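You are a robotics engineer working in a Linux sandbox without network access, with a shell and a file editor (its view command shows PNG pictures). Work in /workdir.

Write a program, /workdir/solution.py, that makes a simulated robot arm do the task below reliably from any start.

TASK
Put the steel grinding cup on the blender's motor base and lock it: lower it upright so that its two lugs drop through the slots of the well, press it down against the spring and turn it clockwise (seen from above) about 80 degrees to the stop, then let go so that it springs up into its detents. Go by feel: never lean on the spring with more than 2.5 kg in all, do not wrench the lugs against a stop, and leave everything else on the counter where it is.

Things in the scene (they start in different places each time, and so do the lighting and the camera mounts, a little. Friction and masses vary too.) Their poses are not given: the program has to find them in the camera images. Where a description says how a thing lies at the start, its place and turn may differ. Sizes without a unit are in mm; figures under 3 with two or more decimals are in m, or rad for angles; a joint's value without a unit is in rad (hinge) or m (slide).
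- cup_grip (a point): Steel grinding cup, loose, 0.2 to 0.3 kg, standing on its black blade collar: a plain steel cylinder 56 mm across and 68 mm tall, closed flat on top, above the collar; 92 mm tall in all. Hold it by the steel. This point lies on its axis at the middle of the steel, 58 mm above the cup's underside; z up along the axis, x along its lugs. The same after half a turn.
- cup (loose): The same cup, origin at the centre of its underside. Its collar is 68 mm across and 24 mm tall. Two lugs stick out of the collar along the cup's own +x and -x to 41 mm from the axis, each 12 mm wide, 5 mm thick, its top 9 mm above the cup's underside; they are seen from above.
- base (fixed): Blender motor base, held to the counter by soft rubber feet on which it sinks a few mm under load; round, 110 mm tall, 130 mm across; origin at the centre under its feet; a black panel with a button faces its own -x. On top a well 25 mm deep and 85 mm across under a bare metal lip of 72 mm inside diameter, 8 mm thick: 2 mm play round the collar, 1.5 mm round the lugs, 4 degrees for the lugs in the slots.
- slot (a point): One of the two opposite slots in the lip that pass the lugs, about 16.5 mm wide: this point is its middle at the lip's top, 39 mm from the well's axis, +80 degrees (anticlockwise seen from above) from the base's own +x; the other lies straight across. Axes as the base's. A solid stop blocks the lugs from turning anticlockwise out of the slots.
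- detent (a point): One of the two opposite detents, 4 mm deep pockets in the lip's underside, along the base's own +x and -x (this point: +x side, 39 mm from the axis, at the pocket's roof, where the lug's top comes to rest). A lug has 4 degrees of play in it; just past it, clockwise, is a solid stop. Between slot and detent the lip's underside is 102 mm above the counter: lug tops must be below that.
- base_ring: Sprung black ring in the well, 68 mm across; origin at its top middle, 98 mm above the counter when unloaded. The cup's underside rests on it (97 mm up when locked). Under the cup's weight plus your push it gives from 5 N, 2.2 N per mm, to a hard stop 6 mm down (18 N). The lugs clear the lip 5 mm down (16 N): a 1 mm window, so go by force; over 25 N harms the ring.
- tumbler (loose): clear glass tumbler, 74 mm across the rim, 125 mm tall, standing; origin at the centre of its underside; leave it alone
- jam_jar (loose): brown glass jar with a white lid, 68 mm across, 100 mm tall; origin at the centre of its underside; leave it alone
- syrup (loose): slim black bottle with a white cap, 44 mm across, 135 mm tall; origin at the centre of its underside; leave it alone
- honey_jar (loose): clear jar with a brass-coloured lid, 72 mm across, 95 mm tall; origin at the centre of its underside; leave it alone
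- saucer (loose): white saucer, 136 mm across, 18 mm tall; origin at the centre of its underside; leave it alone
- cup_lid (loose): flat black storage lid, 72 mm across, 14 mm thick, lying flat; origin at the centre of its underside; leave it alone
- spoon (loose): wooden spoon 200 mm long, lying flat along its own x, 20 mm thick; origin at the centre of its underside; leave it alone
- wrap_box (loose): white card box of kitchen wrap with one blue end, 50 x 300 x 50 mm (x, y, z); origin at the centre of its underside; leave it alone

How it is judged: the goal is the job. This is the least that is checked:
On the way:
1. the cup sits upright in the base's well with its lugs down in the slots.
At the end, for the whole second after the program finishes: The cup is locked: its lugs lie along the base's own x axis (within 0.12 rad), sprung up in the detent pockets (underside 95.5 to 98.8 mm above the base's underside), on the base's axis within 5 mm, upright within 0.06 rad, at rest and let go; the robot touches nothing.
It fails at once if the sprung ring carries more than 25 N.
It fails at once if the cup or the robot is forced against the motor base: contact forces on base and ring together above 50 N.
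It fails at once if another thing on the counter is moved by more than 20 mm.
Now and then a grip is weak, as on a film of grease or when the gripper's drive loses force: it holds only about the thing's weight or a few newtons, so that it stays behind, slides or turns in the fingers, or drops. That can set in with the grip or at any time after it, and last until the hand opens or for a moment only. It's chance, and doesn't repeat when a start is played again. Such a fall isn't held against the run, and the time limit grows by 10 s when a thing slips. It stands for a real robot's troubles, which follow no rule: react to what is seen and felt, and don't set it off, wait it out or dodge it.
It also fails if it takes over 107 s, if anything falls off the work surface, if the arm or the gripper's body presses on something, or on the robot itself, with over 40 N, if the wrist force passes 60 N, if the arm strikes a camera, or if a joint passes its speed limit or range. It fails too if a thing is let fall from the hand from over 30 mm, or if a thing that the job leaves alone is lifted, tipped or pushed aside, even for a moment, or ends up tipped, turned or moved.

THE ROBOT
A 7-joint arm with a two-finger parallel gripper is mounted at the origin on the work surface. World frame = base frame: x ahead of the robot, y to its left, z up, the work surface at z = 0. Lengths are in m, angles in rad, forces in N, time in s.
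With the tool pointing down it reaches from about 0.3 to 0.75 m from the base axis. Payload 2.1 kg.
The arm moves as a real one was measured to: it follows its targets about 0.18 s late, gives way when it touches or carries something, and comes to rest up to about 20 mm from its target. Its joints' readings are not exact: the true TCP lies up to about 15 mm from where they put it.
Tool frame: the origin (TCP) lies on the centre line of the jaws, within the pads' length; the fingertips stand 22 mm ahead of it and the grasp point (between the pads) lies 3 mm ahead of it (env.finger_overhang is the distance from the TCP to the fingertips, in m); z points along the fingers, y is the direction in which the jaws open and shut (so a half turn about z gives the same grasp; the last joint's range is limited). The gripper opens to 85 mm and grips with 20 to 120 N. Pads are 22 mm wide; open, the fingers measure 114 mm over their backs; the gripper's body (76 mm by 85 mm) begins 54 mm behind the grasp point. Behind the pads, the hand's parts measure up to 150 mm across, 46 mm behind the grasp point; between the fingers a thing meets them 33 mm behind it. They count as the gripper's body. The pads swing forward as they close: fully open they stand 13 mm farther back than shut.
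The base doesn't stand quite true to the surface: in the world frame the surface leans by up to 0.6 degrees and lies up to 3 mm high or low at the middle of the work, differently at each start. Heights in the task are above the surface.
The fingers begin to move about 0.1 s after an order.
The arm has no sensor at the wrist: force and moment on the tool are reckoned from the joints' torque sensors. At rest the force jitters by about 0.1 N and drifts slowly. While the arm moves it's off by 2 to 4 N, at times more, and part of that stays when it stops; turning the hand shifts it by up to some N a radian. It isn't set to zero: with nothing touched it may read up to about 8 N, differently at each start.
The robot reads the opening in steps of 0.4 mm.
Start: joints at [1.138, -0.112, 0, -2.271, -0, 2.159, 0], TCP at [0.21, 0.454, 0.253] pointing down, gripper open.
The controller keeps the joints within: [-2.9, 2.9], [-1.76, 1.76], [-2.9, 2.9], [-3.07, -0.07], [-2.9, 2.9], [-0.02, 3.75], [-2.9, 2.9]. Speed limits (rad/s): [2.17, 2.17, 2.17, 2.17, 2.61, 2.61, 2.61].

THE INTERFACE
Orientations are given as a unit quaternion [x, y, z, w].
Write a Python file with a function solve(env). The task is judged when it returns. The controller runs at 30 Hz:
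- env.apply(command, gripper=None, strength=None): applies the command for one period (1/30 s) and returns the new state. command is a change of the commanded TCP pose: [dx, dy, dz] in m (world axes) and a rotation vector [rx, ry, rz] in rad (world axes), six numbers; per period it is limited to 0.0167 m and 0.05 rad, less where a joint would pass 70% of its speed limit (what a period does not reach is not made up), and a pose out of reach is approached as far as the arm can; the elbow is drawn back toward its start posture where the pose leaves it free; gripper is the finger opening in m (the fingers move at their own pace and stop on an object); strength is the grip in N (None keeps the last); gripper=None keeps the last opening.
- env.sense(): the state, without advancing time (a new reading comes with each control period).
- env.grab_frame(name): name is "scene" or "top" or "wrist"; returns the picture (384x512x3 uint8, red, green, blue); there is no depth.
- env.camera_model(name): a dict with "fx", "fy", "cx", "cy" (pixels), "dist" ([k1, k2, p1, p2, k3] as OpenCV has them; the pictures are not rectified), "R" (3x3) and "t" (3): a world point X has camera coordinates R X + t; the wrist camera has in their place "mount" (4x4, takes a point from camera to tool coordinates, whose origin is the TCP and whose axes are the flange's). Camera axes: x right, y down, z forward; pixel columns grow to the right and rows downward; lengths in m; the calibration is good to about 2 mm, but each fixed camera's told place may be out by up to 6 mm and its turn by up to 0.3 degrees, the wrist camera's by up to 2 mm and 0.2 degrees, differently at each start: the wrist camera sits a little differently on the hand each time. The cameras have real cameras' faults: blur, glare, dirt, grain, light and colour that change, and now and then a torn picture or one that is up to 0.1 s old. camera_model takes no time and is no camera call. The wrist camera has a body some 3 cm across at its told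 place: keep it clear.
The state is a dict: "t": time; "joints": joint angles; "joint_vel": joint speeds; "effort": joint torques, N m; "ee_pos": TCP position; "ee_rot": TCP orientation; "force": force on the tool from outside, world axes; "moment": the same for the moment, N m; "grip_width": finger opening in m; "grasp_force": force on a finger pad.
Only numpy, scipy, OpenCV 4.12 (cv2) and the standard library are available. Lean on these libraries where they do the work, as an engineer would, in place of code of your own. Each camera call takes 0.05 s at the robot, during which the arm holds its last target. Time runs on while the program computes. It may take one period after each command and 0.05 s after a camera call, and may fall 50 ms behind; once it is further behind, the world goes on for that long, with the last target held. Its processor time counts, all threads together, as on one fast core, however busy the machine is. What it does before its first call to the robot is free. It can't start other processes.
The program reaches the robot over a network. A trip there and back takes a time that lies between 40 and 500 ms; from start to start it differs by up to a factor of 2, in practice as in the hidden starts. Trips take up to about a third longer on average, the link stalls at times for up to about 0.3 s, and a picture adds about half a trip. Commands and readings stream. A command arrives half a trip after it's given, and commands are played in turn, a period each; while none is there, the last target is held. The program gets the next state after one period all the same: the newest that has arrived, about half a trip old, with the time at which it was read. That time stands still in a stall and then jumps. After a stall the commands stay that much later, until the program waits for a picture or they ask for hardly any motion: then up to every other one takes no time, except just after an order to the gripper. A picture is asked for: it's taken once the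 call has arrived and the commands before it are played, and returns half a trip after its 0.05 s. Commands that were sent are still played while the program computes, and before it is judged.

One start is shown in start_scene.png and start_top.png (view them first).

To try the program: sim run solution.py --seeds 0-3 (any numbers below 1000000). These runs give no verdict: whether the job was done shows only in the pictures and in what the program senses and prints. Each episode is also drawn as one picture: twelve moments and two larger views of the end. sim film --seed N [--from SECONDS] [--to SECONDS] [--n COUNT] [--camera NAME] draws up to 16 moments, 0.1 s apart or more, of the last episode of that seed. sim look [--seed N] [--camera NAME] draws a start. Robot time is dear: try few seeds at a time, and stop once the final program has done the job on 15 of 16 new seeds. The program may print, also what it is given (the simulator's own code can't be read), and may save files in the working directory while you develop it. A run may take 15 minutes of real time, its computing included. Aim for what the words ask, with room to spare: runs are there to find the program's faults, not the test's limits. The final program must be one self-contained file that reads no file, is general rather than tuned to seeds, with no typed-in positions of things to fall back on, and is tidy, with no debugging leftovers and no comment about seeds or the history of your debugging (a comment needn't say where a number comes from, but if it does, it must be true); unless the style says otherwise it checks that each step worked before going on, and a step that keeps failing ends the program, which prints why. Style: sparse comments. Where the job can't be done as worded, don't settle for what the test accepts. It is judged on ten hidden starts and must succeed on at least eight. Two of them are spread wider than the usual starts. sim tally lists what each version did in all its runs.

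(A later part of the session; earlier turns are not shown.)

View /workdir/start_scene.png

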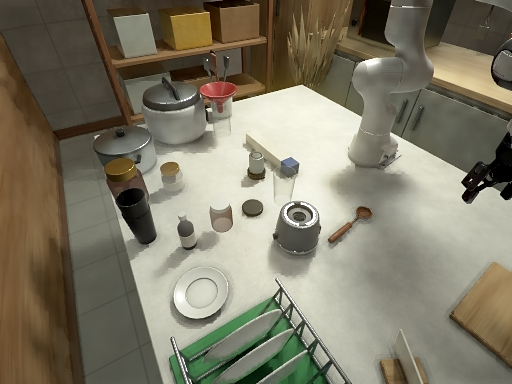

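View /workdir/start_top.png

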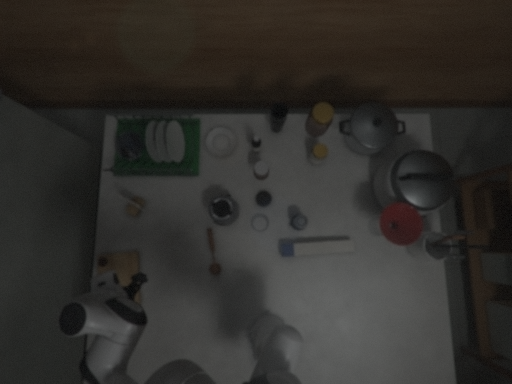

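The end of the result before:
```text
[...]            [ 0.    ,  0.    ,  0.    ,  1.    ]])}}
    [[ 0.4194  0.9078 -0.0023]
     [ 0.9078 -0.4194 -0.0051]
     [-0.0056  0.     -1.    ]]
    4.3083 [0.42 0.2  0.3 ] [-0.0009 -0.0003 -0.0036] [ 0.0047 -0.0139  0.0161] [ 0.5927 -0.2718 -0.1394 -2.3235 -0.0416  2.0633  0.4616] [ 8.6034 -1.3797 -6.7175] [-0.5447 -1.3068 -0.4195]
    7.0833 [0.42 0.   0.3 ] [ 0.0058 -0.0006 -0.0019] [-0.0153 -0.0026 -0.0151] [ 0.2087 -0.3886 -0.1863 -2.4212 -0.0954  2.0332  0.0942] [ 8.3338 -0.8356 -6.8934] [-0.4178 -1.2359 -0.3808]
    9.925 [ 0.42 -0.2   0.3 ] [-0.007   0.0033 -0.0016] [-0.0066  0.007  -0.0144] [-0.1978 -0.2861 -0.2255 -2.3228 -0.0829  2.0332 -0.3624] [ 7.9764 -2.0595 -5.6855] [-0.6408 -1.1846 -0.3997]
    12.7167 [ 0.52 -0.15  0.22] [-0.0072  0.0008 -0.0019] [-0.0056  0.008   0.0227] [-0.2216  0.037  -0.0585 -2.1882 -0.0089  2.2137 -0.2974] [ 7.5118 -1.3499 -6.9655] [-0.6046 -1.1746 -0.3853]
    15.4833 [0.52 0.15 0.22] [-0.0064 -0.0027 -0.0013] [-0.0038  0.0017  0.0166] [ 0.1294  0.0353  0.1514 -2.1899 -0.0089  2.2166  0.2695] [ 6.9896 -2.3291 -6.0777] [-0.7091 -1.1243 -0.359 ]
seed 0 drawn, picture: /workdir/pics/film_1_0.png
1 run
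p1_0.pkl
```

```bash
cd /workdir; python3 -c "
import cv2,numpy as np,pickle
D=pickle.load(open('d/p1_0.pkl','rb'))
im=[s[0][:,:,::-1] for s in D['shots']]+[D['top'][:,:,::-1]]
cv2.imwrite('m.png',np.vstack([np.hstack(im[3*i:3*i+3]) for i in range(2)]))
np.set_printoptions(precision=4,suppress=True,linewidth=200)
for P,s in D['log'][100:260:3]: print(round(s['t'],3),P,s['ee_pos']-P,s['force'])
"
```

View /workdir/m.png

```text
3.892 [0.42 0.2  0.3 ] [-0.0012  0.0005 -0.004 ] [ 8.452  -1.5541 -6.5174]
3.992 [0.42 0.2  0.3 ] [-0.0011  0.0003 -0.0039] [ 8.3841 -1.2974 -6.3208]
4.375 [0.42   0.1998 0.3   ] [-0.0008 -0.0002 -0.0035] [ 8.5433 -1.3883 -6.4596]
4.467 [0.42   0.1977 0.3   ] [-0.0008  0.0019 -0.0035] [ 8.2691 -1.3637 -6.7336]
4.575 [0.42   0.1915 0.3   ] [-0.0008  0.0081 -0.0035] [ 8.3401 -1.3313 -6.6202]
4.667 [0.42   0.1805 0.3   ] [-0.0008  0.019  -0.0035] [ 8.203  -1.4354 -6.7888]
4.775 [0.42   0.1644 0.3   ] [-0.0004  0.0337 -0.0035] [ 8.0966 -1.301  -6.4448]
4.875 [0.42  0.144 0.3  ] [ 0.0006  0.0505 -0.0037] [ 7.8758 -1.0599 -6.6867]
4.967 [0.42   0.1207 0.3   ] [ 0.0024  0.0677 -0.0041] [ 7.4624 -0.7235 -6.7143]
5.075 [0.42   0.0958 0.3   ] [ 0.0055  0.0805 -0.0045] [ 8.0159 -1.213  -6.1391]
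5.158 [0.42   0.0713 0.3   ] [ 0.0079  0.0909 -0.0048] [ 6.8619 -1.3192 -6.2758]
5.267 [0.42   0.0488 0.3   ] [ 0.0104  0.0887 -0.0048] [ 7.9658 -2.1392 -5.4901]
5.375 [0.42   0.0297 0.3   ] [ 0.0113  0.0801 -0.0042] [ 7.8088 -0.9515 -5.8352]
5.475 [0.42   0.0153 0.3   ] [ 0.0111  0.069  -0.0034] [ 7.8111 -2.1158 -5.856 ]
5.575 [0.42   0.0059 0.3   ] [ 0.0104  0.0543 -0.0027] [ 8.2501 -2.3124 -6.5342]
5.667 [0.42   0.0012 0.3   ] [ 0.0095  0.0396 -0.0024] [ 8.348  -2.7337 -5.8763]
5.775 [0.42 0.   0.3 ] [ 0.0086  0.0229 -0.0023] [ 7.9113 -2.566  -5.9762]
5.875 [0.42 0.   0.3 ] [ 0.0079  0.012  -0.0024] [ 8.3988 -2.1706 -6.3096]
5.975 [0.42 0.   0.3 ] [ 0.0075  0.006  -0.0026] [ 8.2776 -2.3509 -5.9548]
6.075 [0.42 0.   0.3 ] [ 0.0073  0.0033 -0.0029] [ 8.2221 -1.6837 -6.3778]
6.175 [0.42 0.   0.3 ] [ 0.0071  0.0025 -0.003 ] [ 8.3836 -1.2815 -6.5884]
6.275 [0.42 0.   0.3 ] [ 0.0069  0.0024 -0.0028] [ 8.5443 -1.1951 -6.6642]
6.358 [0.42 0.   0.3 ] [ 0.0068  0.0023 -0.0027] [ 8.6278 -1.1322 -6.8426]
6.475 [0.42 0.   0.3 ] [ 0.0066  0.0018 -0.0025] [ 8.4707 -0.7688 -6.2904]
6.575 [0.42 0.   0.3 ] [ 0.0065  0.0011 -0.0024] [ 8.4573 -1.1293 -6.6378]
6.675 [0.42 0.   0.3 ] [ 0.0064  0.0004 -0.0023] [ 8.2887 -0.8962 -6.3663]
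6.767 [0.42 0.   0.3 ] [ 0.0062 -0.0002 -0.0022] [ 8.3099 -1.0429 -6.6601]
7.142 [ 0.42   -0.0002  0.3   ] [ 0.0058 -0.0004 -0.0019] [ 8.1956 -0.8126 -6.5844]
7.25 [ 0.42   -0.0023  0.3   ] [ 0.0057  0.0017 -0.0018] [ 8.0475 -0.7835 -6.8297]
7.358 [ 0.42   -0.0085  0.3   ] [ 0.0057  0.0079 -0.0018] [ 8.2221 -0.8272 -6.8156]
7.458 [ 0.42   -0.0195  0.3   ] [ 0.0056  0.0188 -0.0018] [ 8.0781 -0.6221 -6.663 ]
7.55 [ 0.42   -0.0356  0.3   ] [ 0.0056  0.0334 -0.0018] [ 8.3435  0.08   -6.4776]
7.658 [ 0.42  -0.056  0.3  ] [ 0.0055  0.0486 -0.0018] [ 8.8874  0.4165 -6.7506]
7.75 [ 0.42   -0.0793  0.3   ] [ 0.0053  0.0643 -0.0018] [ 8.9585  0.5065 -7.0834]
7.85 [ 0.42   -0.1042  0.3   ] [ 0.0047  0.0766 -0.0019] [ 9.2011  0.182  -6.2662]
7.958 [ 0.42   -0.1287  0.3   ] [ 0.0029  0.0821 -0.0025] [ 8.3155 -0.8044 -6.2659]
8.042 [ 0.42   -0.1512  0.3   ] [ 0.0006  0.0869 -0.0031] [ 9.0684 -0.2736 -5.8895]
8.158 [ 0.42   -0.1703  0.3   ] [-0.0034  0.0787 -0.0031] [ 8.5818 -1.2476 -6.2081]
8.233 [ 0.42   -0.1847  0.3   ] [-0.0054  0.0751 -0.0023] [ 7.337  -2.3022 -5.0254]
8.358 [ 0.42   -0.1941  0.3   ] [-0.0074  0.0565 -0.001 ] [ 7.3564 -3.1128 -4.8078]
8.433 [ 0.42   -0.1988  0.3   ] [-0.0079  0.0466 -0.0007] [ 6.9274 -2.7553 -4.9347]
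8.55 [ 0.42 -0.2   0.3 ] [-0.008   0.0289 -0.0008] [ 7.6596 -1.7143 -5.4986]
8.65 [ 0.42 -0.2   0.3 ] [-0.0077  0.017  -0.0013] [ 7.6291 -2.653  -5.6216]
8.758 [ 0.42 -0.2   0.3 ] [-0.0071  0.009  -0.0019] [ 8.0867 -1.9149 -5.9396]
8.858 [ 0.42 -0.2   0.3 ] [-0.0067  0.0055 -0.0024] [ 7.9423 -1.8843 -5.8436]
8.942 [ 0.42 -0.2   0.3 ] [-0.0065  0.0044 -0.0026] [ 7.866  -1.6994 -5.8809]
9.05 [ 0.42 -0.2   0.3 ] [-0.0064  0.0043 -0.0024] [ 7.4091 -1.8031 -6.0367]
9.158 [ 0.42 -0.2   0.3 ] [-0.0064  0.0042 -0.002 ] [ 7.6177 -1.5735 -5.8446]
9.258 [ 0.42 -0.2   0.3 ] [-0.0065  0.0039 -0.0017] [ 7.2791 -1.7992 -5.5033]
9.35 [ 0.42 -0.2   0.3 ] [-0.0067  0.0035 -0.0015] [ 7.7817 -1.7721 -5.6243]
9.45 [ 0.42 -0.2   0.3 ] [-0.0068  0.0033 -0.0015] [ 7.6221 -1.718  -5.836 ]
9.558 [ 0.42 -0.2   0.3 ] [-0.0069  0.0032 -0.0015] [ 7.7821 -1.5589 -5.6605]
10.0 [ 0.4201 -0.2     0.2999] [-0.0071  0.0032 -0.0015] [ 7.7441 -2.2064 -5.6099]
10.083 [ 0.4212 -0.1994  0.2991] [-0.0082  0.0027 -0.0007] [ 7.6876 -1.8743 -5.6924]
```

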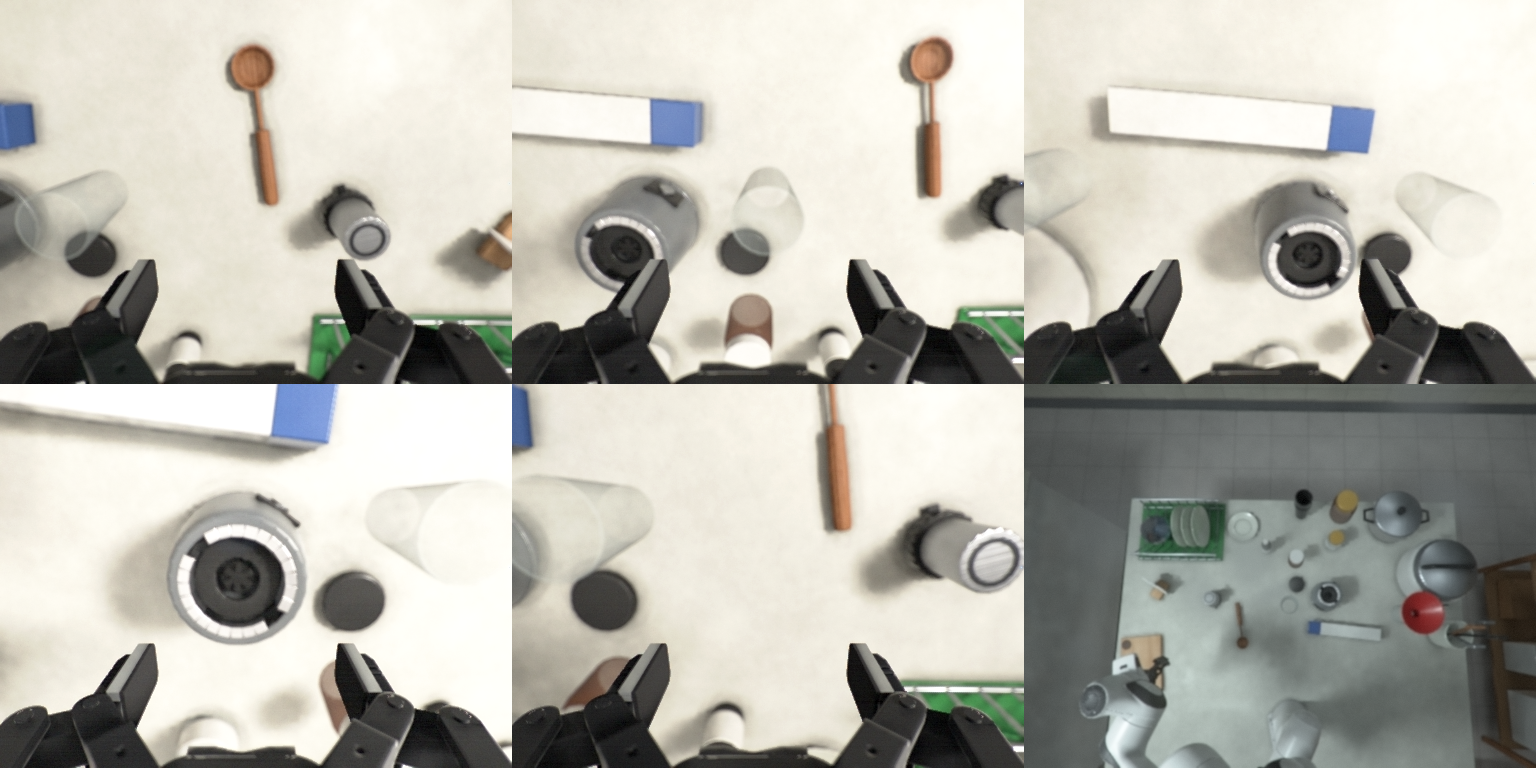

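```bash
cd /workdir; cat > vz.py <<'E'
import cv2,numpy as np,pickle
from scipy.spatial.transform import Rotation as Rot
np.set_printoptions(precision=4,suppress=True,linewidth=200)
def wcam(m,s):
    T=np.eye(4);T[:3,:3]=Rot.from_quat(s['ee_rot']).as_matrix();T[:3,3]=s['ee_pos']
    W=np.linalg.inv(T@m['mount']); return dict(m,R=W[:3,:3],t=W[:3,3])
def proj(c,X):
    Y=X@c['R'].T+c['t']; x=Y[...,0]/Y[...,2];y=Y[...,1]/Y[...,2];r=x*x+y*y;k1,k2,p1,p2,k3=c['dist']
    f=1+r*(k1+r*(k2+r*k3))
    return np.stack([c['fx']*(x*f+2*p1*x*y+p2*(r+2*x*x))+c['cx'],c['fy']*(y*f+p1*(r+2*y*y)+2*p2*x*y)+c['cy']],-1)
def rect(im,c,ctr,z,half,res):
    a=np.arange(-half,half,res); X=np.stack([*np.meshgrid(ctr[0]+a,ctr[1]-a),np.full((len(a),)*2,z)],-1)
    uv=proj(c,X).astype(np.float32); return cv2.remap(im,uv[...,0],uv[...,1],cv2.INTER_CUBIC)
def back(c,uv,z):
    K=np.array([[c['fx'],0,c['cx']],[0,c['fy'],c['cy']],[0,0,1]])
    n=cv2.undistortPoints(np.array([[uv]],float),K,c['dist'])[0,0]; d=c['R'].T@np.r_[n,1]; o=-c['R'].T@c['t']
    return o+d*(z-o[2])/d[2]
E
python3 -c "
from vz import *
D=pickle.load(open('d/p1_0.pkl','rb'));m=D['cams']['wrist']
C=[wcam(m,s) for _,s in D['shots']]
b=back(C[3],(238,194),.11);c=back(C[0],(368,238),.092);print(b,c,back(C[4],(482,177),.092),back(C[2],(285,254),.11))
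r=[rect(D['shots'][i][0],C[i],b,.11,.08,.0004) for i in(2,3)]+[rect(D[n],D['cams'][n],b,.11,.08,.0004) for n in('top','scene')]
q=[rect(D['shots'][i][0],C[i],c,.092,.08,.0004) for i in(0,4)]+[rect(D[n],D['cams'][n],c,.092,.08,.0004) for n in('top','scene')]
cv2.imwrite('m.png',np.vstack([np.hstack(r),np.hstack(q)])[:,:,::-1])"
```

View /workdir/m.png

```text
[ 0.5074 -0.1578  0.11  ] [0.5024 0.3394 0.092 ] [0.4966 0.3401 0.092 ] [ 0.505  -0.1602  0.11  ]
```

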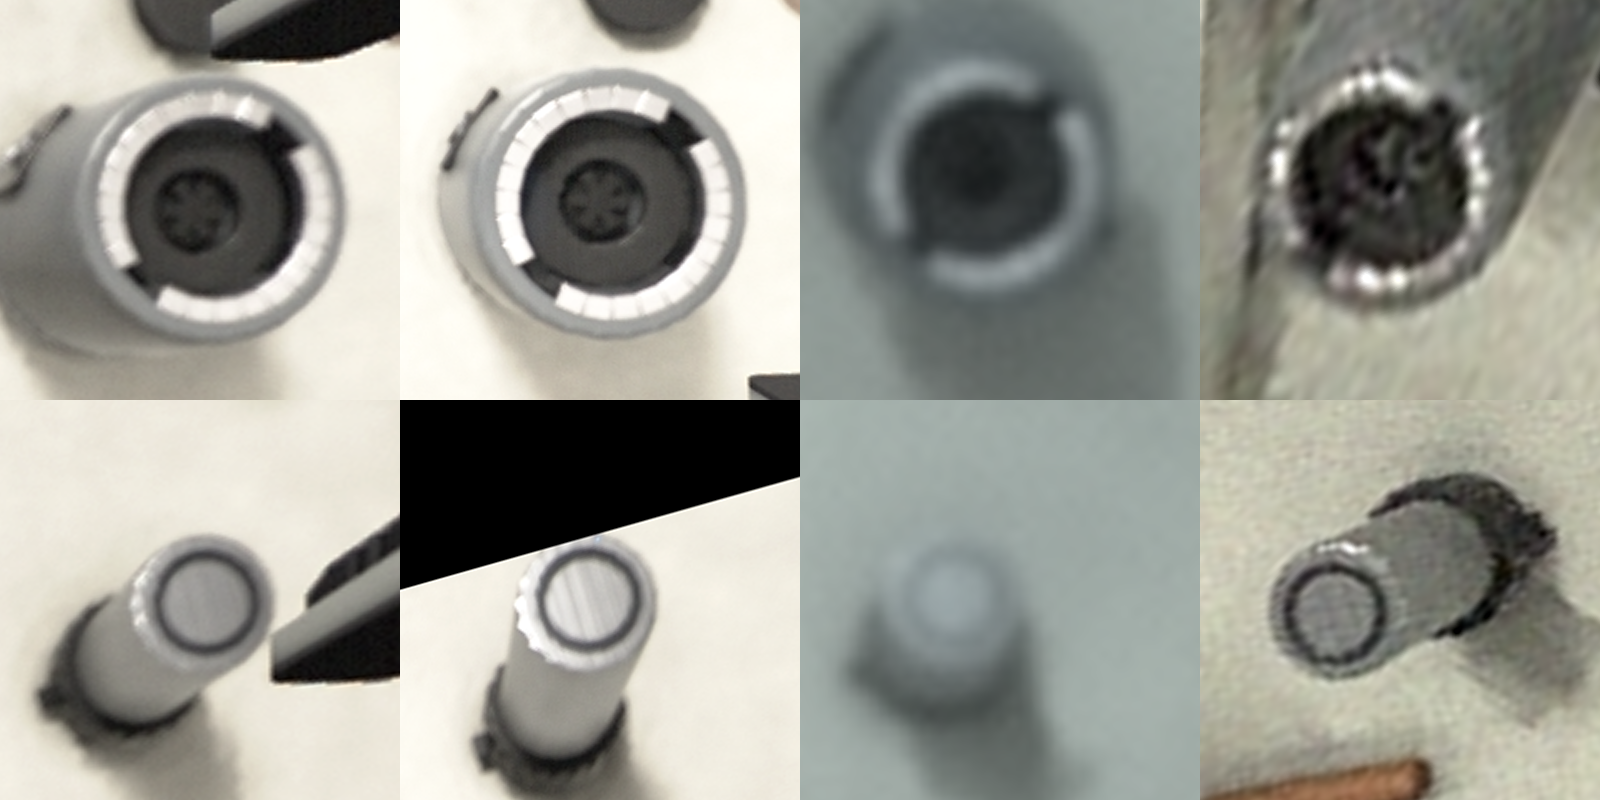

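```bash
cd /workdir; cat > probe2.py <<'E'
import numpy as np, cv2, pickle, os, time
from scipy.spatial.transform import Rotation as Rot
def wcam(m,s):
    T=np.eye(4);T[:3,:3]=Rot.from_quat(s['ee_rot']).as_matrix();T[:3,3]=s['ee_pos']
    W=np.linalg.inv(T@m['mount']); return dict(m,R=W[:3,:3],t=W[:3,3])
def proj(c,X):
    Y=X@c['R'].T+c['t']; x=Y[...,0]/Y[...,2];y=Y[...,1]/Y[...,2];r=np.minimum(x*x+y*y,1.5);k1,k2,p1,p2,k3=c['dist']
    f=1+r*(k1+r*(k2+r*k3))
    return np.stack([c['fx']*(x*f+2*p1*x*y+p2*(r+2*x*x))+c['cx'],c['fy']*(y*f+p1*(r+2*y*y)+2*p2*x*y)+c['cy']],-1)
XS=np.arange(.25,.8,.002);YS=np.arange(-.5,.5,.002)
def smap(im,c,z,rr,vv):
    X=np.stack([*np.meshgrid(XS,YS),np.full((len(YS),len(XS)),z)],-1)
    uv=proj(c,X).astype(np.float32); g=cv2.cvtColor(im,cv2.COLOR_RGB2GRAY).astype(np.float32)
    r=cv2.remap(g,uv[...,0],uv[...,1],cv2.INTER_LINEAR,borderMode=cv2.BORDER_REPLICATE)
    n=int(rr[-1]/2);a=np.arange(-n,n+1)*2.;d=np.hypot(*np.meshgrid(a,a));m=(d<=rr[-1]).astype(np.float32);m/=m.sum()
    t=np.interp(d,rr,vv);t-=(t*m).sum();t/=np.sqrt((t*t*m).sum())
    f=lambda a,k:cv2.filter2D(a,-1,k.astype(np.float32))
    return f(r,t*m)/np.sqrt(np.maximum(f(r*r,m)-f(r,m)**2,0)+9)
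def best(views,z,rr,vv):
    S=sum(cv2.GaussianBlur(cv2.dilate(np.maximum(smap(im,c,z,rr,vv),0)**2,np.ones((7,7))),(0,0),2) for im,c in views)
    j,i=np.unravel_index(S.argmax(),S.shape);print(S.max());return np.array([XS[i],YS[j],0])
def down(y): return Rot.from_euler('z',y)*Rot.from_euler('x',np.pi)
def solve(env):
    np.set_printoptions(precision=4,suppress=True)
    s=env.sense()
    cams={n:env.camera_model(n) for n in('scene','top','wrist')}
    D={'cams':cams,'shots':[],'log':[]}
    for n in('scene','top'): D[n]=env.grab_frame(n)
    P=np.array(s['ee_pos']); R=Rot.from_quat(s['ee_rot'])
    def move(p,r,T,w=18):
        nonlocal P,R
        n=int(T*30); dp=np.array(p)-P; dr=(r*R.inv()).as_rotvec()
        u=np.linspace(0,1,n+1); u=np.diff(u*u*u*(10-15*u+6*u*u))
        for k in list(u)+[0]*w:
            P=P+dp*k
            s=env.apply(np.r_[dp*k,dr*k]); D['log'].append((P.copy(),s))
        R=r
        im=env.grab_frame('wrist'); s2=env.sense()
        D['shots'].append((im,s2)); return im,wcam(cams['wrist'],s2)
    V=[move([.5,.25,.35],down(0),1.8),move([.5,0.05,.35],down(0),1),move([.5,-.15,.35],down(0),1)]+[(D[n],cams[n]) for n in('scene','top')]
    b=best(V,.11,[0,34,38,45,49,53],[0,0,1,1,.5,.5]);c=best(V,.092,[0,15,19,23,26],[1,1,0,1,1]);print(b,c);D['b']=b;D['c']=c
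    move(b+[.03,0,.22],down(0),1.5)
    move(c+[.03,0,.22],down(0),2)
    move(c+[0,0,.15],down(0),1)
    pickle.dump(D,open('d/p2_%d.pkl'%len(os.listdir('d')),'wb'))
E
sim run probe2.py --seeds 1-4; ls d
```

```text
seed 1: ran (15.55 s, 0.35 s of it while the program computed)
  peaks (forces smoothed over 0.04 s; joint_speed as a share of its limit): {'wrist_N': 2.26, 'joint_speed': 0.32}
  printed:
    2.4253976
    1.065165
    [0.47 0.1  0.  ] [ 0.588 -0.27   0.   ]
seed 2: ran (15.82 s, 0.36 s of it while the program computed)
  peaks (forces smoothed over 0.04 s; joint_speed as a share of its limit): {'wrist_N': 2.25, 'joint_speed': 0.35}
  printed:
    1.8128264
    1.0276289
    [ 0.634 -0.17   0.   ] [0.468 0.278 0.   ]
seed 3: ran (16.11 s, 0.33 s of it while the program computed)
  peaks (forces smoothed over 0.04 s; joint_speed as a share of its limit): {'wrist_N': 2.27, 'joint_speed': 0.36}
  printed:
    1.8980994
    1.2359707
    [ 0.632 -0.192  0.   ] [0.57 0.21 0.  ]
seed 4: ran (16.42 s, 0.34 s of it while the program computed)
  peaks (forces smoothed over 0.04 s; joint_speed as a share of its limit): {'wrist_N': 3.44, 'joint_speed': 0.3}
  printed:
    1.6334352
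    1.7415191
    [ 0.616 -0.15   0.   ] [0.636 0.072 0.   ]
seed 1 drawn, picture: /workdir/pics/film_5_1.png
seed 2 drawn, picture: /workdir/pics/film_5_2.png
seed 3 drawn, picture: /workdir/pics/film_5_3.png
seed 4 drawn, picture: /workdir/pics/film_5_4.png
4 run
p1_0.pkl
p2_1.pkl
p2_2.pkl
p2_3.pkl
p2_4.pkl
```

```bash
cd /workdir; python3 -c "
from vz import *
rows=[]
for k in range(1,5):
  D=pickle.load(open(f'd/p2_{k}.pkl','rb'))
  rows.append(np.hstack([D['shots'][i][0] for i in (1,3,4,5)]))
cv2.imwrite('m.png',np.vstack(rows)[:,:,::-1])"
```

View /workdir/m.png

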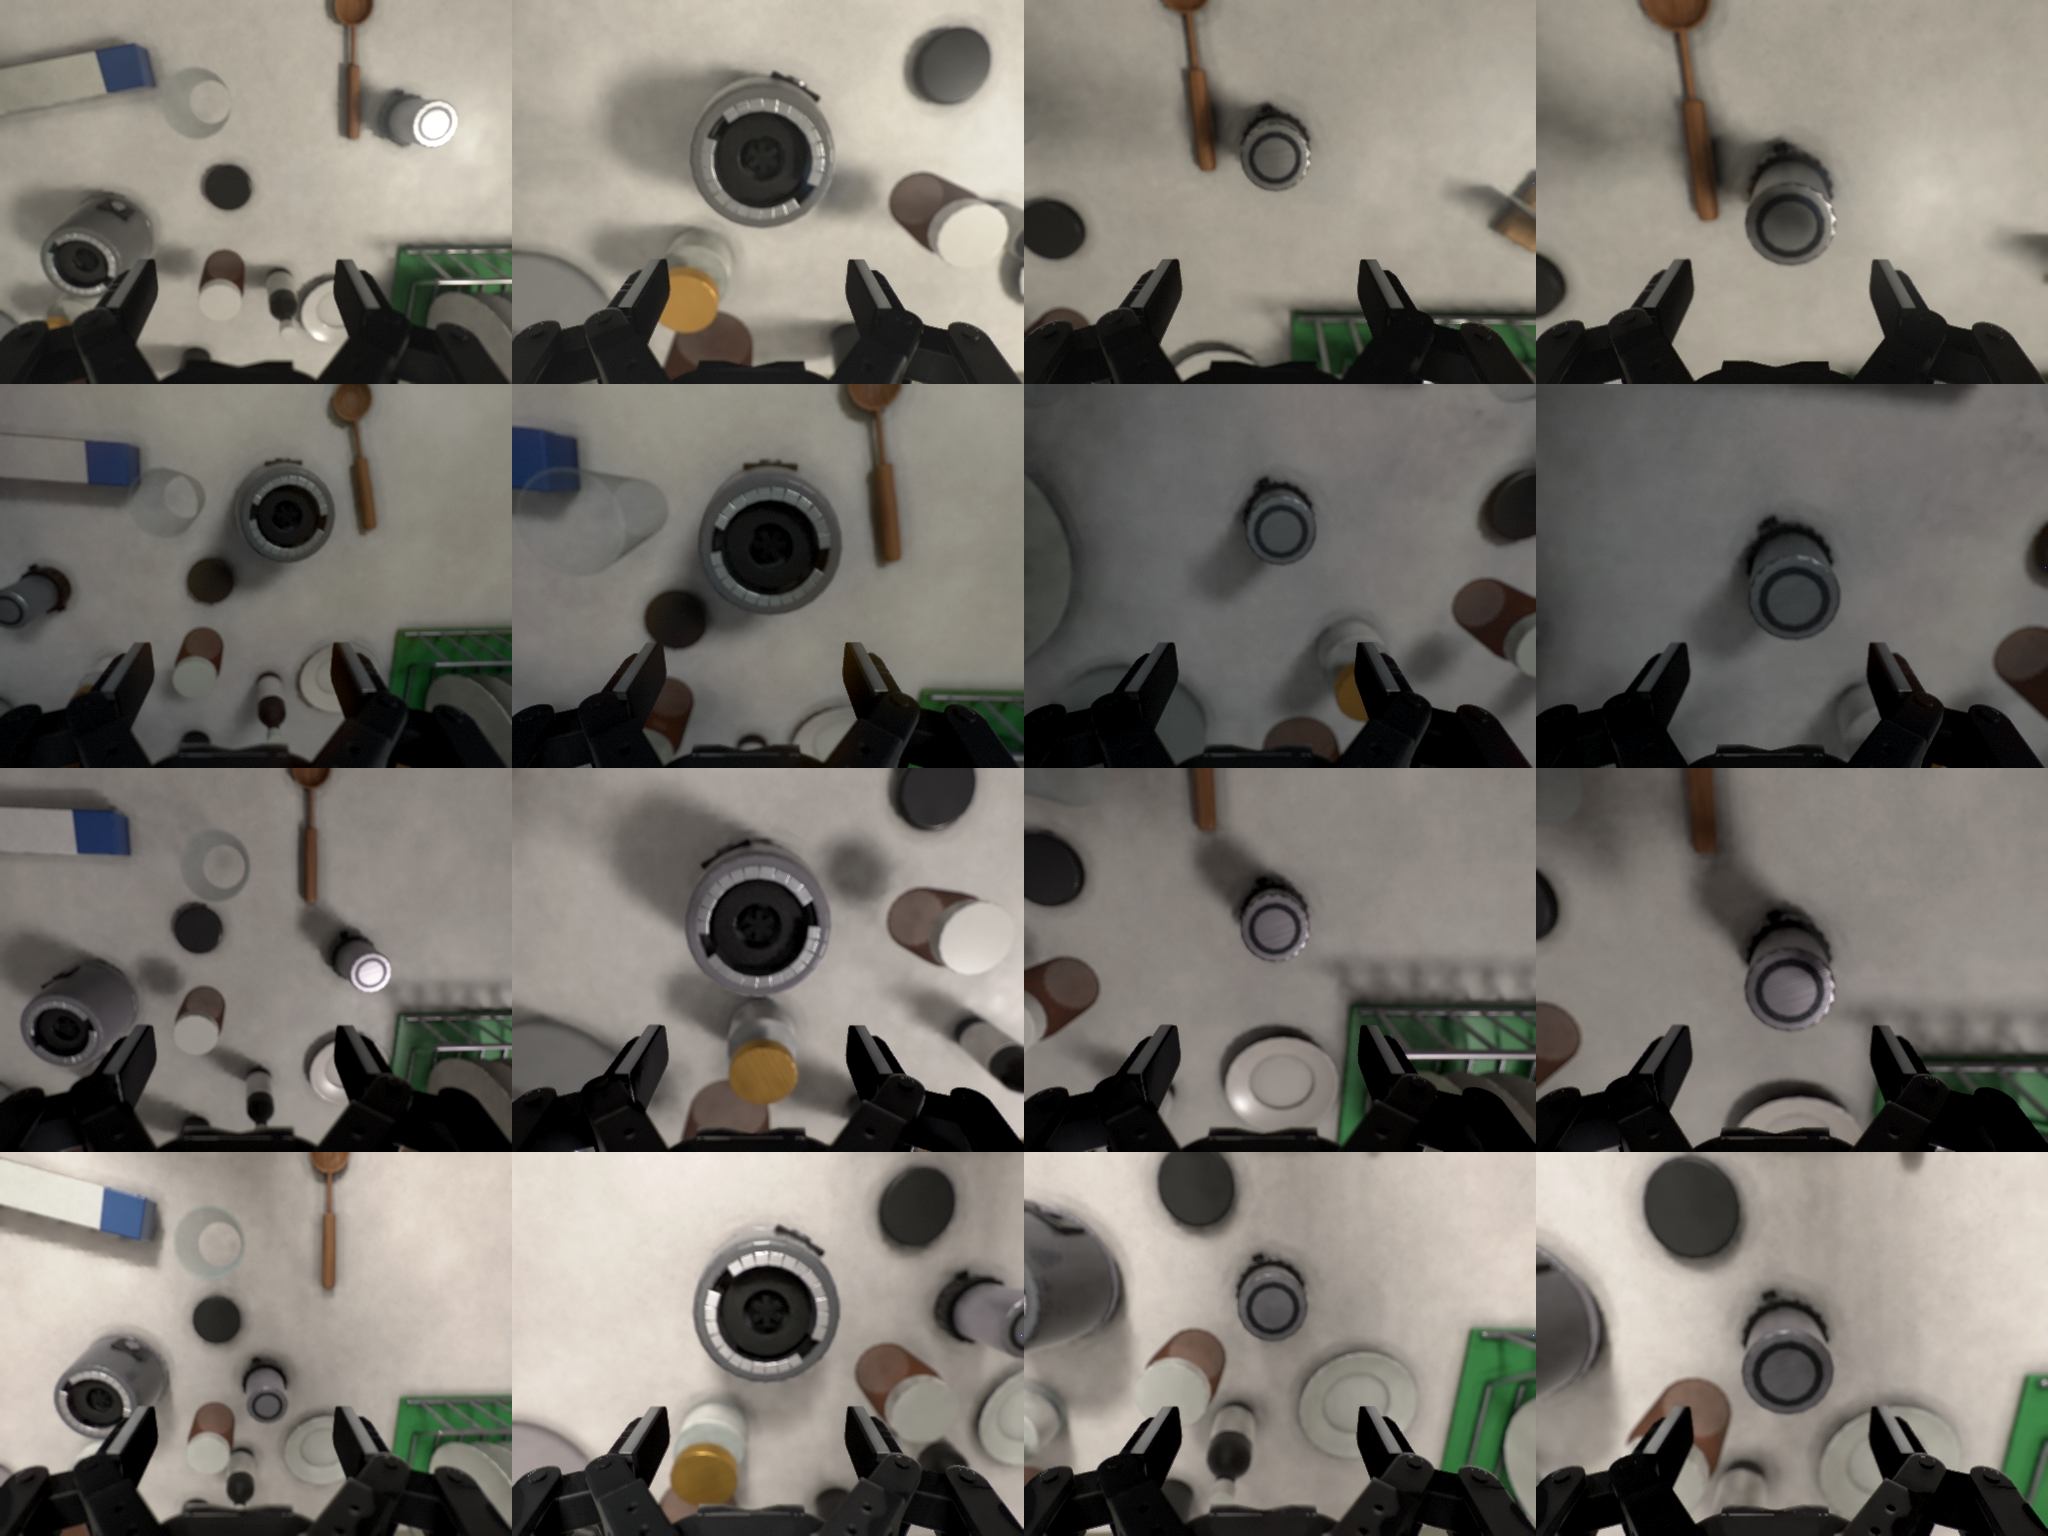

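```bash
cd /workdir; cat > fit0.py <<'E'
from vz import *
from scipy.optimize import least_squares
from scipy import ndimage as ndi
def samp(g,c,X):
    uv=proj(c,X); return ndi.map_coordinates(g,[uv[...,1],uv[...,0]],order=1,mode='nearest')
A=np.linspace(0,2*np.pi,72,endpoint=False);U=np.c_[np.cos(A),np.sin(A),0*A]
def edge(g,c,p,r,sgn,w):
    d=np.arange(-w,w,.0001);I=samp(g,c,p+U[:,None]*(r+d)[None,:,None])
    G=sgn*ndi.gaussian_filter1d(I,5,axis=1,order=1);k=G.argmax(1);return r+d[k],G.max(1)
def circ(g,c,p,r,sgn):
    p=p.copy()
    for w in(.008,.004,.003,.003):
        e,_=edge(g,c,p,r,sgn,w);x=least_squares(lambda x:(e-x[2]-U[:,:2]@x[:2])*1e3,[0,0,r],loss='cauchy',f_scale=.3).x
        p[:2]+=x[:2];r=x[2]
    return p,r,np.median(abs(e-r))
rows=[]
for k in range(1,5):
  D=pickle.load(open(f'd/p2_{k}.pkl','rb'));m=D['cams']['wrist'];row=[]
  for i in range(6):
    im,s=D['shots'][i];c=wcam(m,s);g=cv2.cvtColor(im,cv2.COLOR_RGB2GRAY).astype(float)
    b=D['b']+[0,0,.11];q=D['c']+[0,0,.092]
    if i in(2,3):
      p,r,e=circ(g,c,b,.036,1);print(k,i,'base',p*1e3,r*1e3,e*1e3,circ(g,c,p,.047,-1)[1]*1e3)
      if i==3: row.append(rect(im,c,p,.11,.06,.0003))
    if i in(0,4,5):
      p,r,e=circ(g,c,q,.0175,-1);p2,r2,e2=circ(g,c,p,.021,1);print(k,i,'cup',p*1e3,r*1e3,e*1e3,p2*1e3,r2*1e3,(r+r2)*500)
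      if i>3: row.append(rect(im,c,p,.009,.06,.0003))
  row.append(rect(im,c,p,.092,.06,.0003))
  rows.append(np.hstack(row))
cv2.imwrite('m.png',np.vstack(rows)[:,:,::-1])
E
python3 fit0.py
```

View /workdir/m.png

```text
1 0 cup [467.9884 279.404   92.    ] 16.53745868307879 0.20386075284527586 [467.9928 279.4981  92.    ] 20.800565780316862 18.669012231697828
1 2 base [ 634.1247 -171.5324  110.    ] 36.31282906306464 0.3247381246640965 45.95757202517996
1 3 base [ 630.4534 -165.8419  110.    ] 36.698035142188616 0.19897097283177317 45.78755956076153
1 4 cup [465.5094 281.3931  92.    ] 16.65669125899094 0.19788185439208877 [465.5044 281.4302  92.    ] 21.108087800470866 18.8823895297309
1 5 cup [465.8077 283.2257  92.    ] 16.827632182041675 0.19656527548115796 [466.1048 279.7486  92.    ] 24.627606397421953 20.727619289731813
2 0 cup [ 588.5818 -267.1401   92.    ] 15.917148616806703 1.2343150829986043 [ 584.3073 -268.6555   92.    ] 22.40991115343599 19.163529885121342
2 2 base [467.9045  94.656  110.    ] 35.24750756357145 0.28252068044295336 42.66312845051676
2 3 base [471.001  102.7499 110.    ] 36.907130842436686 0.20555426181980557 45.79277507686399
2 4 cup [ 584.4286 -265.1894   92.    ] 19.830193961730004 1.2190426016980733 [ 580.0332 -260.7221   92.    ] 21.27237839434585 20.551286178037927
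2 5 cup [ 581.8998 -269.7331   92.    ] 16.05398971759315 1.649999999999998 [ 583.7473 -261.7437   92.    ] 24.591587411191444 20.322788564392297
3 0 cup [572.0761 210.7652  92.    ] 16.693979105915634 0.2071020776315477 [572.2691 210.7167  92.    ] 20.844688669140282 18.76933388752796
3 2 base [ 633.8349 -196.9163  110.    ] 36.23932118307997 0.5500000000000018 45.849181955010586
3 3 base [ 628.9589 -190.1558  110.    ] 36.672006537002844 0.21256479766693787 45.77163730593397
3 4 cup [566.6472 212.4677  92.    ] 16.57495307752735 0.15000000000000083 [566.7086 212.515   92.    ] 20.95360422406684 18.764278650797092
3 5 cup [566.5865 214.9186  92.    ] 16.704312538286565 0.10000000000000113 [566.6631 214.9596  92.    ] 21.441816895877714 19.07306471708214
4 0 cup [642.032   70.1777  92.    ] 16.75929948723004 0.33504265646742626 [642.3217  70.4719  92.    ] 21.581331634619946 19.170315560924994
4 2 base [ 616.507 -148.583  110.   ] 36.65094974999531 0.5500000000000018 45.998284483345714
4 3 base [ 612.3289 -143.2256  110.    ] 37.2866810530703 0.22145228185677102 46.273514340344406
4 4 cup [631.1974  75.4464  92.    ] 16.69854208310217 0.10828353595657841 [631.215   75.4405  92.    ] 21.23500104194886 18.966771562525512
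4 5 cup [632.152   77.8002  92.    ] 16.876955200134127 0.11351218557693887 [635.2419  79.4492  92.    ] 24.62198577132545 20.749470485729788
```

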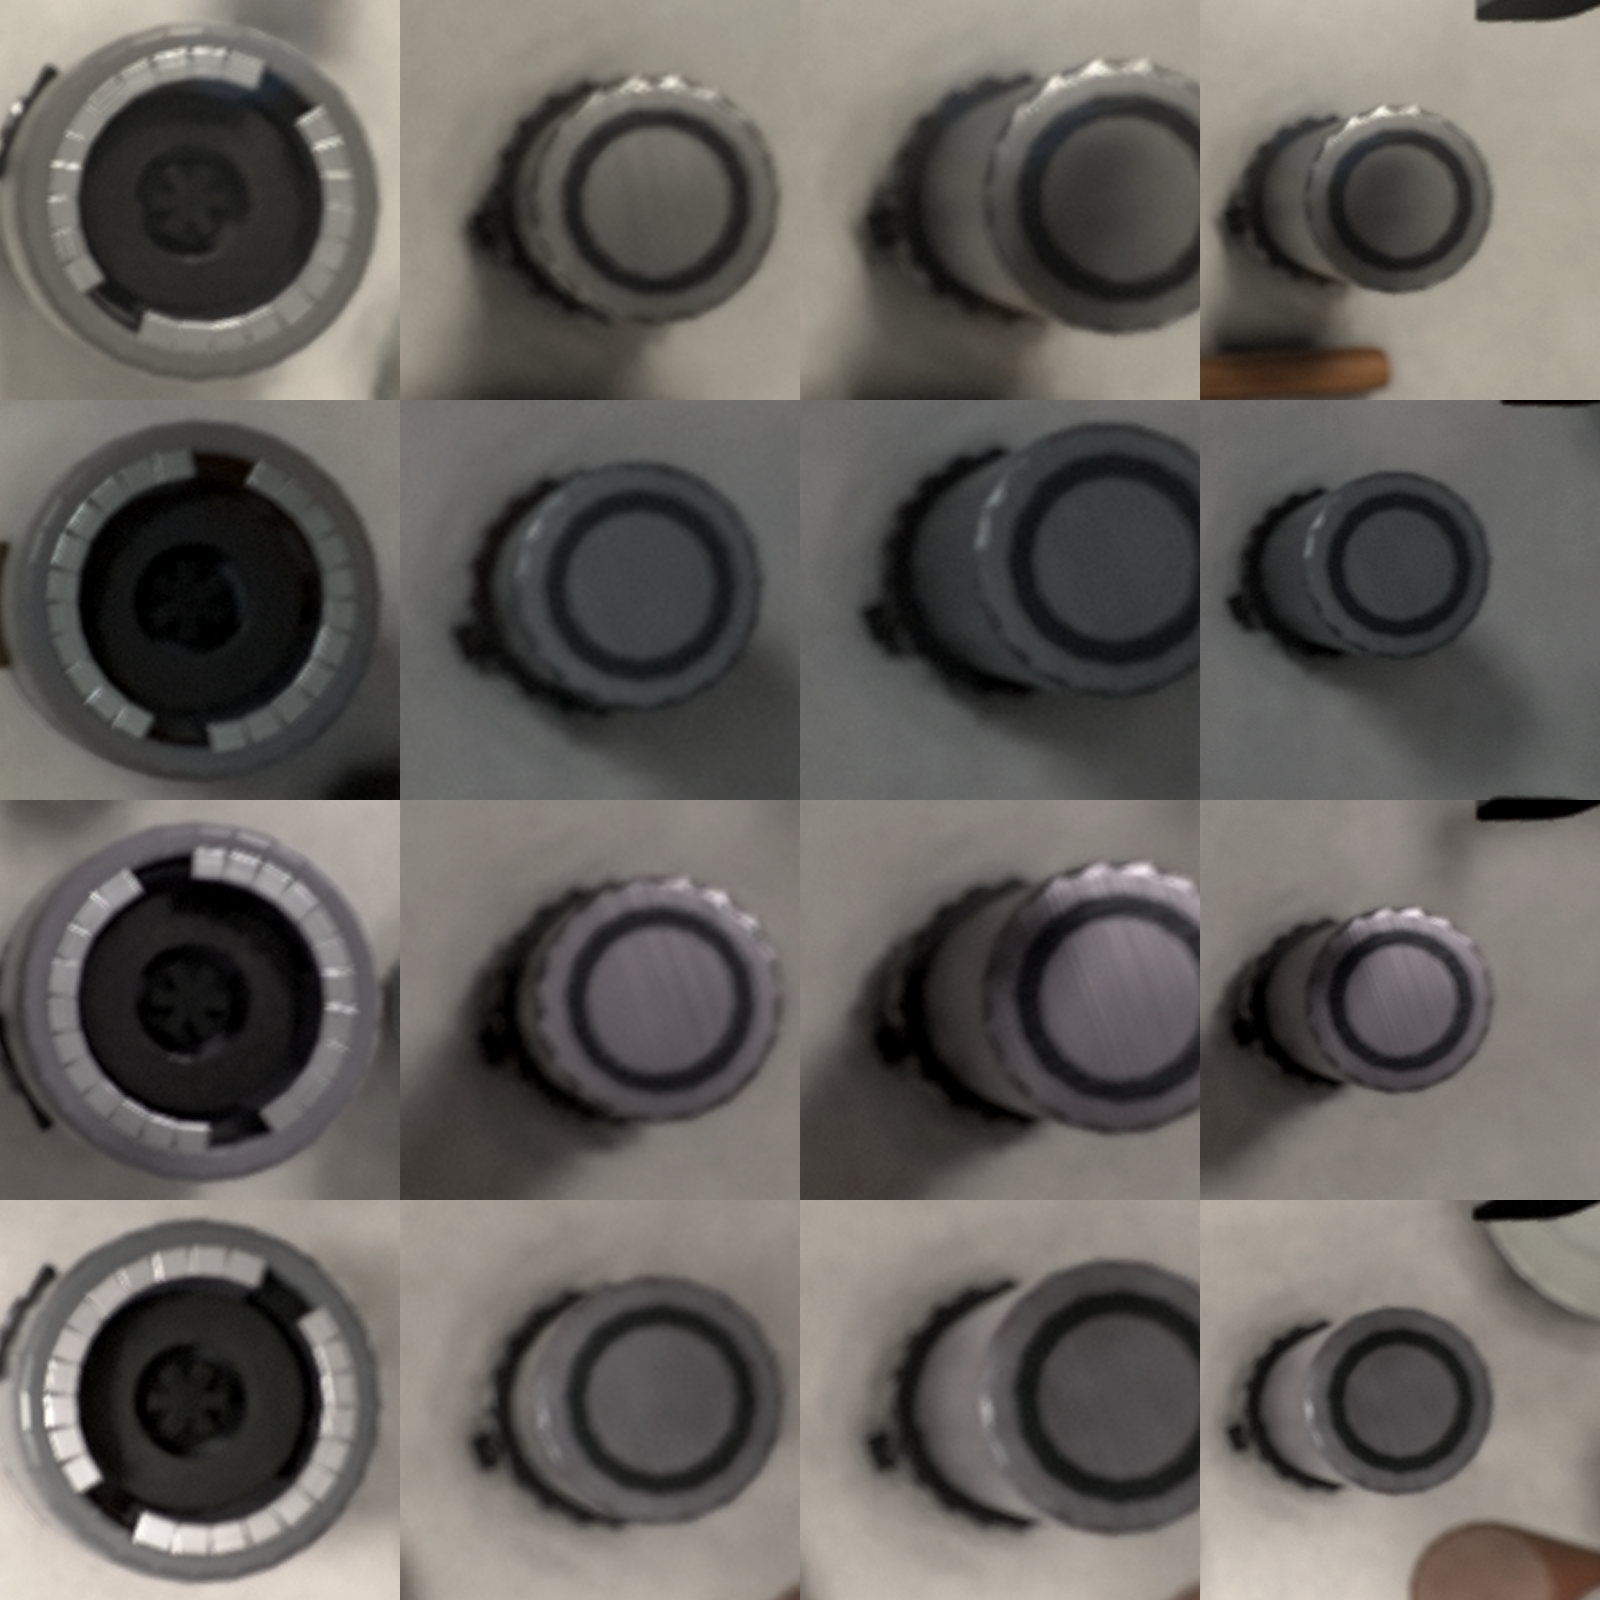

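```bash
cd /workdir; python3 -c "
from vz import *
for k in range(1,5):
  D=pickle.load(open(f'd/p2_{k}.pkl','rb'));m=D['cams']['wrist'];print(m['mount'][:3].ravel(),m['cx'],m['cy'],m['fx'])
  T=np.array([s['t'] for _,s in D['log']])
  for im,s in D['shots']:
    j=np.searchsorted(T,s['t'])-1;P,s0=D['log'][j]
    print(round(s['t'],2),round(s['t']-s0['t'],2),(s['ee_pos']-P)*1e3,(s['ee_pos']-s0['ee_pos'])*1e3,(Rot.from_quat(s['ee_rot'])*Rot.from_euler('x',np.pi)).as_rotvec()*57.3,s['joint_vel'].round(3),s['force'].round(1))
"
```

```text
[ 0.0001  0.9455  0.3256 -0.0831 -1.      0.0001  0.     -0.0043 -0.     -0.3256  0.9455 -0.1214] 253.82800000000003 194.172 314.064
3.13 0.28 [-0.7965 -1.4419 -4.1265] [ 0.113  -0.2636  0.0794] [-0.0254 -0.8821  1.1906] [-0.052 -0.     0.051 -0.     0.     0.    -0.001] [-2.1 -2.2 -5.2]
5.03 0.31 [ 4.9617  3.5235 -1.6993] [-0.0616 -1.4171  0.3058] [ 0.1329  0.158  -1.1481] [-0.06   0.001  0.055 -0.001  0.    -0.     0.   ] [ 0.1 -1.6 -3.7]
6.92 0.31 [-6.0456  3.4384 -2.6114] [-0.2655 -1.2931  0.268 ] [-0.0282  0.1571 -0.9394] [-0.085  0.001  0.076  0.     0.    -0.    -0.001] [-1.1 -2.7 -5.2]
9.62 0.23 [-3.5918  2.6241 -3.4778] [ 0.2556  0.8334 -0.251 ] [-0.2692 -0.0735 -0.668 ] [-0.041 -0.     0.046  0.001  0.     0.    -0.   ] [-1.9 -3.2 -5.5]
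12.56 0.29 [-1.6741  1.3065 -2.9159] [-0.0063  0.0762 -0.1789] [0.3129 0.9784 0.7246] [ 0.04  -0.001 -0.038  0.     0.     0.001  0.   ] [-0.7 -2.8 -4.8]
14.43 0.27 [-0.8449  0.8855 -1.221 ] [ 0.094  -0.1288 -0.0555] [0.143  0.8431 0.7637] [ 0.028  0.    -0.028 -0.    -0.001  0.    -0.   ] [-0.3 -2.  -5.8]
[ 0.0001  0.9455  0.3256 -0.0831 -1.      0.0001  0.     -0.0043 -0.     -0.3256  0.9455 -0.1214] 253.82800000000003 194.172 314.064
3.06 0.27 [-0.8295 -1.3939 -4.1126] [ 0.1368 -0.2843  0.0978] [-0.0107 -0.8765  1.1882] [-0.059  0.001  0.058  0.001 -0.    -0.    -0.   ] [-5.8 -2.9 -2.4]
4.92 0.27 [ 4.9636  3.5637 -1.7151] [-0.0137 -1.4321  0.2921] [ 0.1417  0.16   -1.1438] [-0.07  -0.     0.062 -0.002  0.    -0.    -0.   ] [-5.6 -4.  -2. ]
6.78 0.26 [-6.0314  3.5265 -2.6427] [-0.3193 -1.2706  0.3164] [-0.0177  0.1575 -0.9512] [-0.096  0.     0.087 -0.001 -0.001  0.001 -0.003] [-6.1 -3.4 -1.3]
9.48 0.26 [-1.4461 -2.3947 -0.4871] [-0.003  -0.0119 -0.0118] [-0.7462  0.4584  1.2933] [ 0.  0. -0.  0. -0.  0. -0.] [-5.5 -3.6 -0.3]
12.34 0.26 [-2.1201  3.0869 -3.0977] [ 0.2346  0.3046 -0.2249] [-0.3623 -0.6066 -0.8246] [-0.038  0.     0.041  0.002  0.     0.001 -0.   ] [-4.8 -5.5 -2. ]
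14.19 0.25 [ 1.6457  3.2836 -2.767 ] [-0.0488 -0.134  -0.1121] [ 0.7136  0.3333 -1.0953] [-0.021  0.     0.022 -0.    -0.011  0.001  0.001] [-4.2 -3.4 -0.5]
[ 0.0001  0.9455  0.3256 -0.0831 -1.      0.0001  0.     -0.0043 -0.     -0.3256  0.9455 -0.1214] 253.82800000000003 194.172 314.064
3.2 0.29 [-0.7989 -1.4223 -4.1238] [ 0.1075 -0.2054  0.1305] [-0.0241 -0.8824  1.194 ] [-0.063  0.     0.061 -0.     0.001 -0.    -0.   ] [ 1.7 -2.  -0.4]
5.15 0.33 [ 4.9601  3.5724 -1.7138] [-0.1341 -1.1735  0.2897] [ 0.1363  0.1595 -1.1413] [-0.066  0.     0.058 -0.002  0.     0.     0.001] [ 0.8 -1.3  0.7]
7.07 0.31 [-6.0542  3.4455 -2.5821] [-0.2944 -1.3379  0.3372] [-0.0298  0.1547 -0.9609] [-0.084 -0.001  0.077 -0.001 -0.001  0.001 -0.004] [ 1.8 -1.1  2.1]
9.82 0.32 [-3.0614  3.0964 -3.6579] [ 0.4167  1.0843 -0.3356] [-0.1486 -0.1766 -0.7882] [-0.029 -0.     0.033  0.001 -0.    -0.     0.001] [ 1.1 -1.1  0. ]
12.79 0.38 [-5.165   0.0342 -3.1801] [ 0.4804 -1.3345 -0.1013] [0.5202 0.794  0.751 ] [ 0.02  -0.    -0.019 -0.001 -0.     0.002  0.   ] [ 2.1 -1.2 -0.4]
14.72 0.33 [ 0.1693  0.8445 -2.1372] [ 0.0811 -0.1746 -0.0469] [0.1349 0.6804 0.9449] [ 0.011  0.    -0.012  0.001 -0.    -0.     0.   ] [ 1.6 -0.3  0.3]
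[ 0.0001  0.9455  0.3256 -0.0831 -1.      0.0001  0.     -0.0043 -0.     -0.3256  0.9455 -0.1214] 253.82800000000003 194.172 314.064
3.29 0.33 [-0.791  -1.4634 -4.1263] [ 0.1023 -0.2228  0.1416] [-0.0308 -0.8844  1.1905] [-0.049 -0.001  0.047  0.001  0.    -0.     0.001] [-5.6  4.5 -0.7]
5.41 0.51 [ 6.0134  3.1223 -2.416 ] [-1.0436  2.9814  0.0172] [-0.1183  0.1932 -1.0986] [-0.063  0.     0.055 -0.001  0.    -0.     0.   ] [-3.9  4.1 -1.1]
7.35 0.36 [-6.076   3.3965 -2.6211] [-0.0935 -1.1212  0.1086] [-0.0342  0.1593 -0.9463] [-0.072 -0.     0.066 -0.001 -0.001  0.    -0.   ] [-3.   2.7 -0.6]
10.13 0.36 [-5.0298  2.4314 -3.179 ] [ 0.4078  0.9456 -0.1745] [-0.2597  0.2484 -0.461 ] [-0.03   0.     0.031  0.001  0.001  0.    -0.   ] [-4.5  2.8 -0.7]
13.07 0.32 [-5.0521  1.7359 -2.2863] [0.0563 0.0243 0.0664] [ 1.0015 -0.1825  0.8495] [-0.     0.    -0.     0.    -0.     0.    -0.001] [-3.4  4.5 -1.2]
15.03 0.37 [ 0.5814  2.0242 -2.6557] [0.0186 0.0779 0.0104] [0.8825 0.6497 0.8164] [ 0.001 -0.    -0.    -0.    -0.     0.001  0.   ] [-3.6  4.6 -0.8]
```

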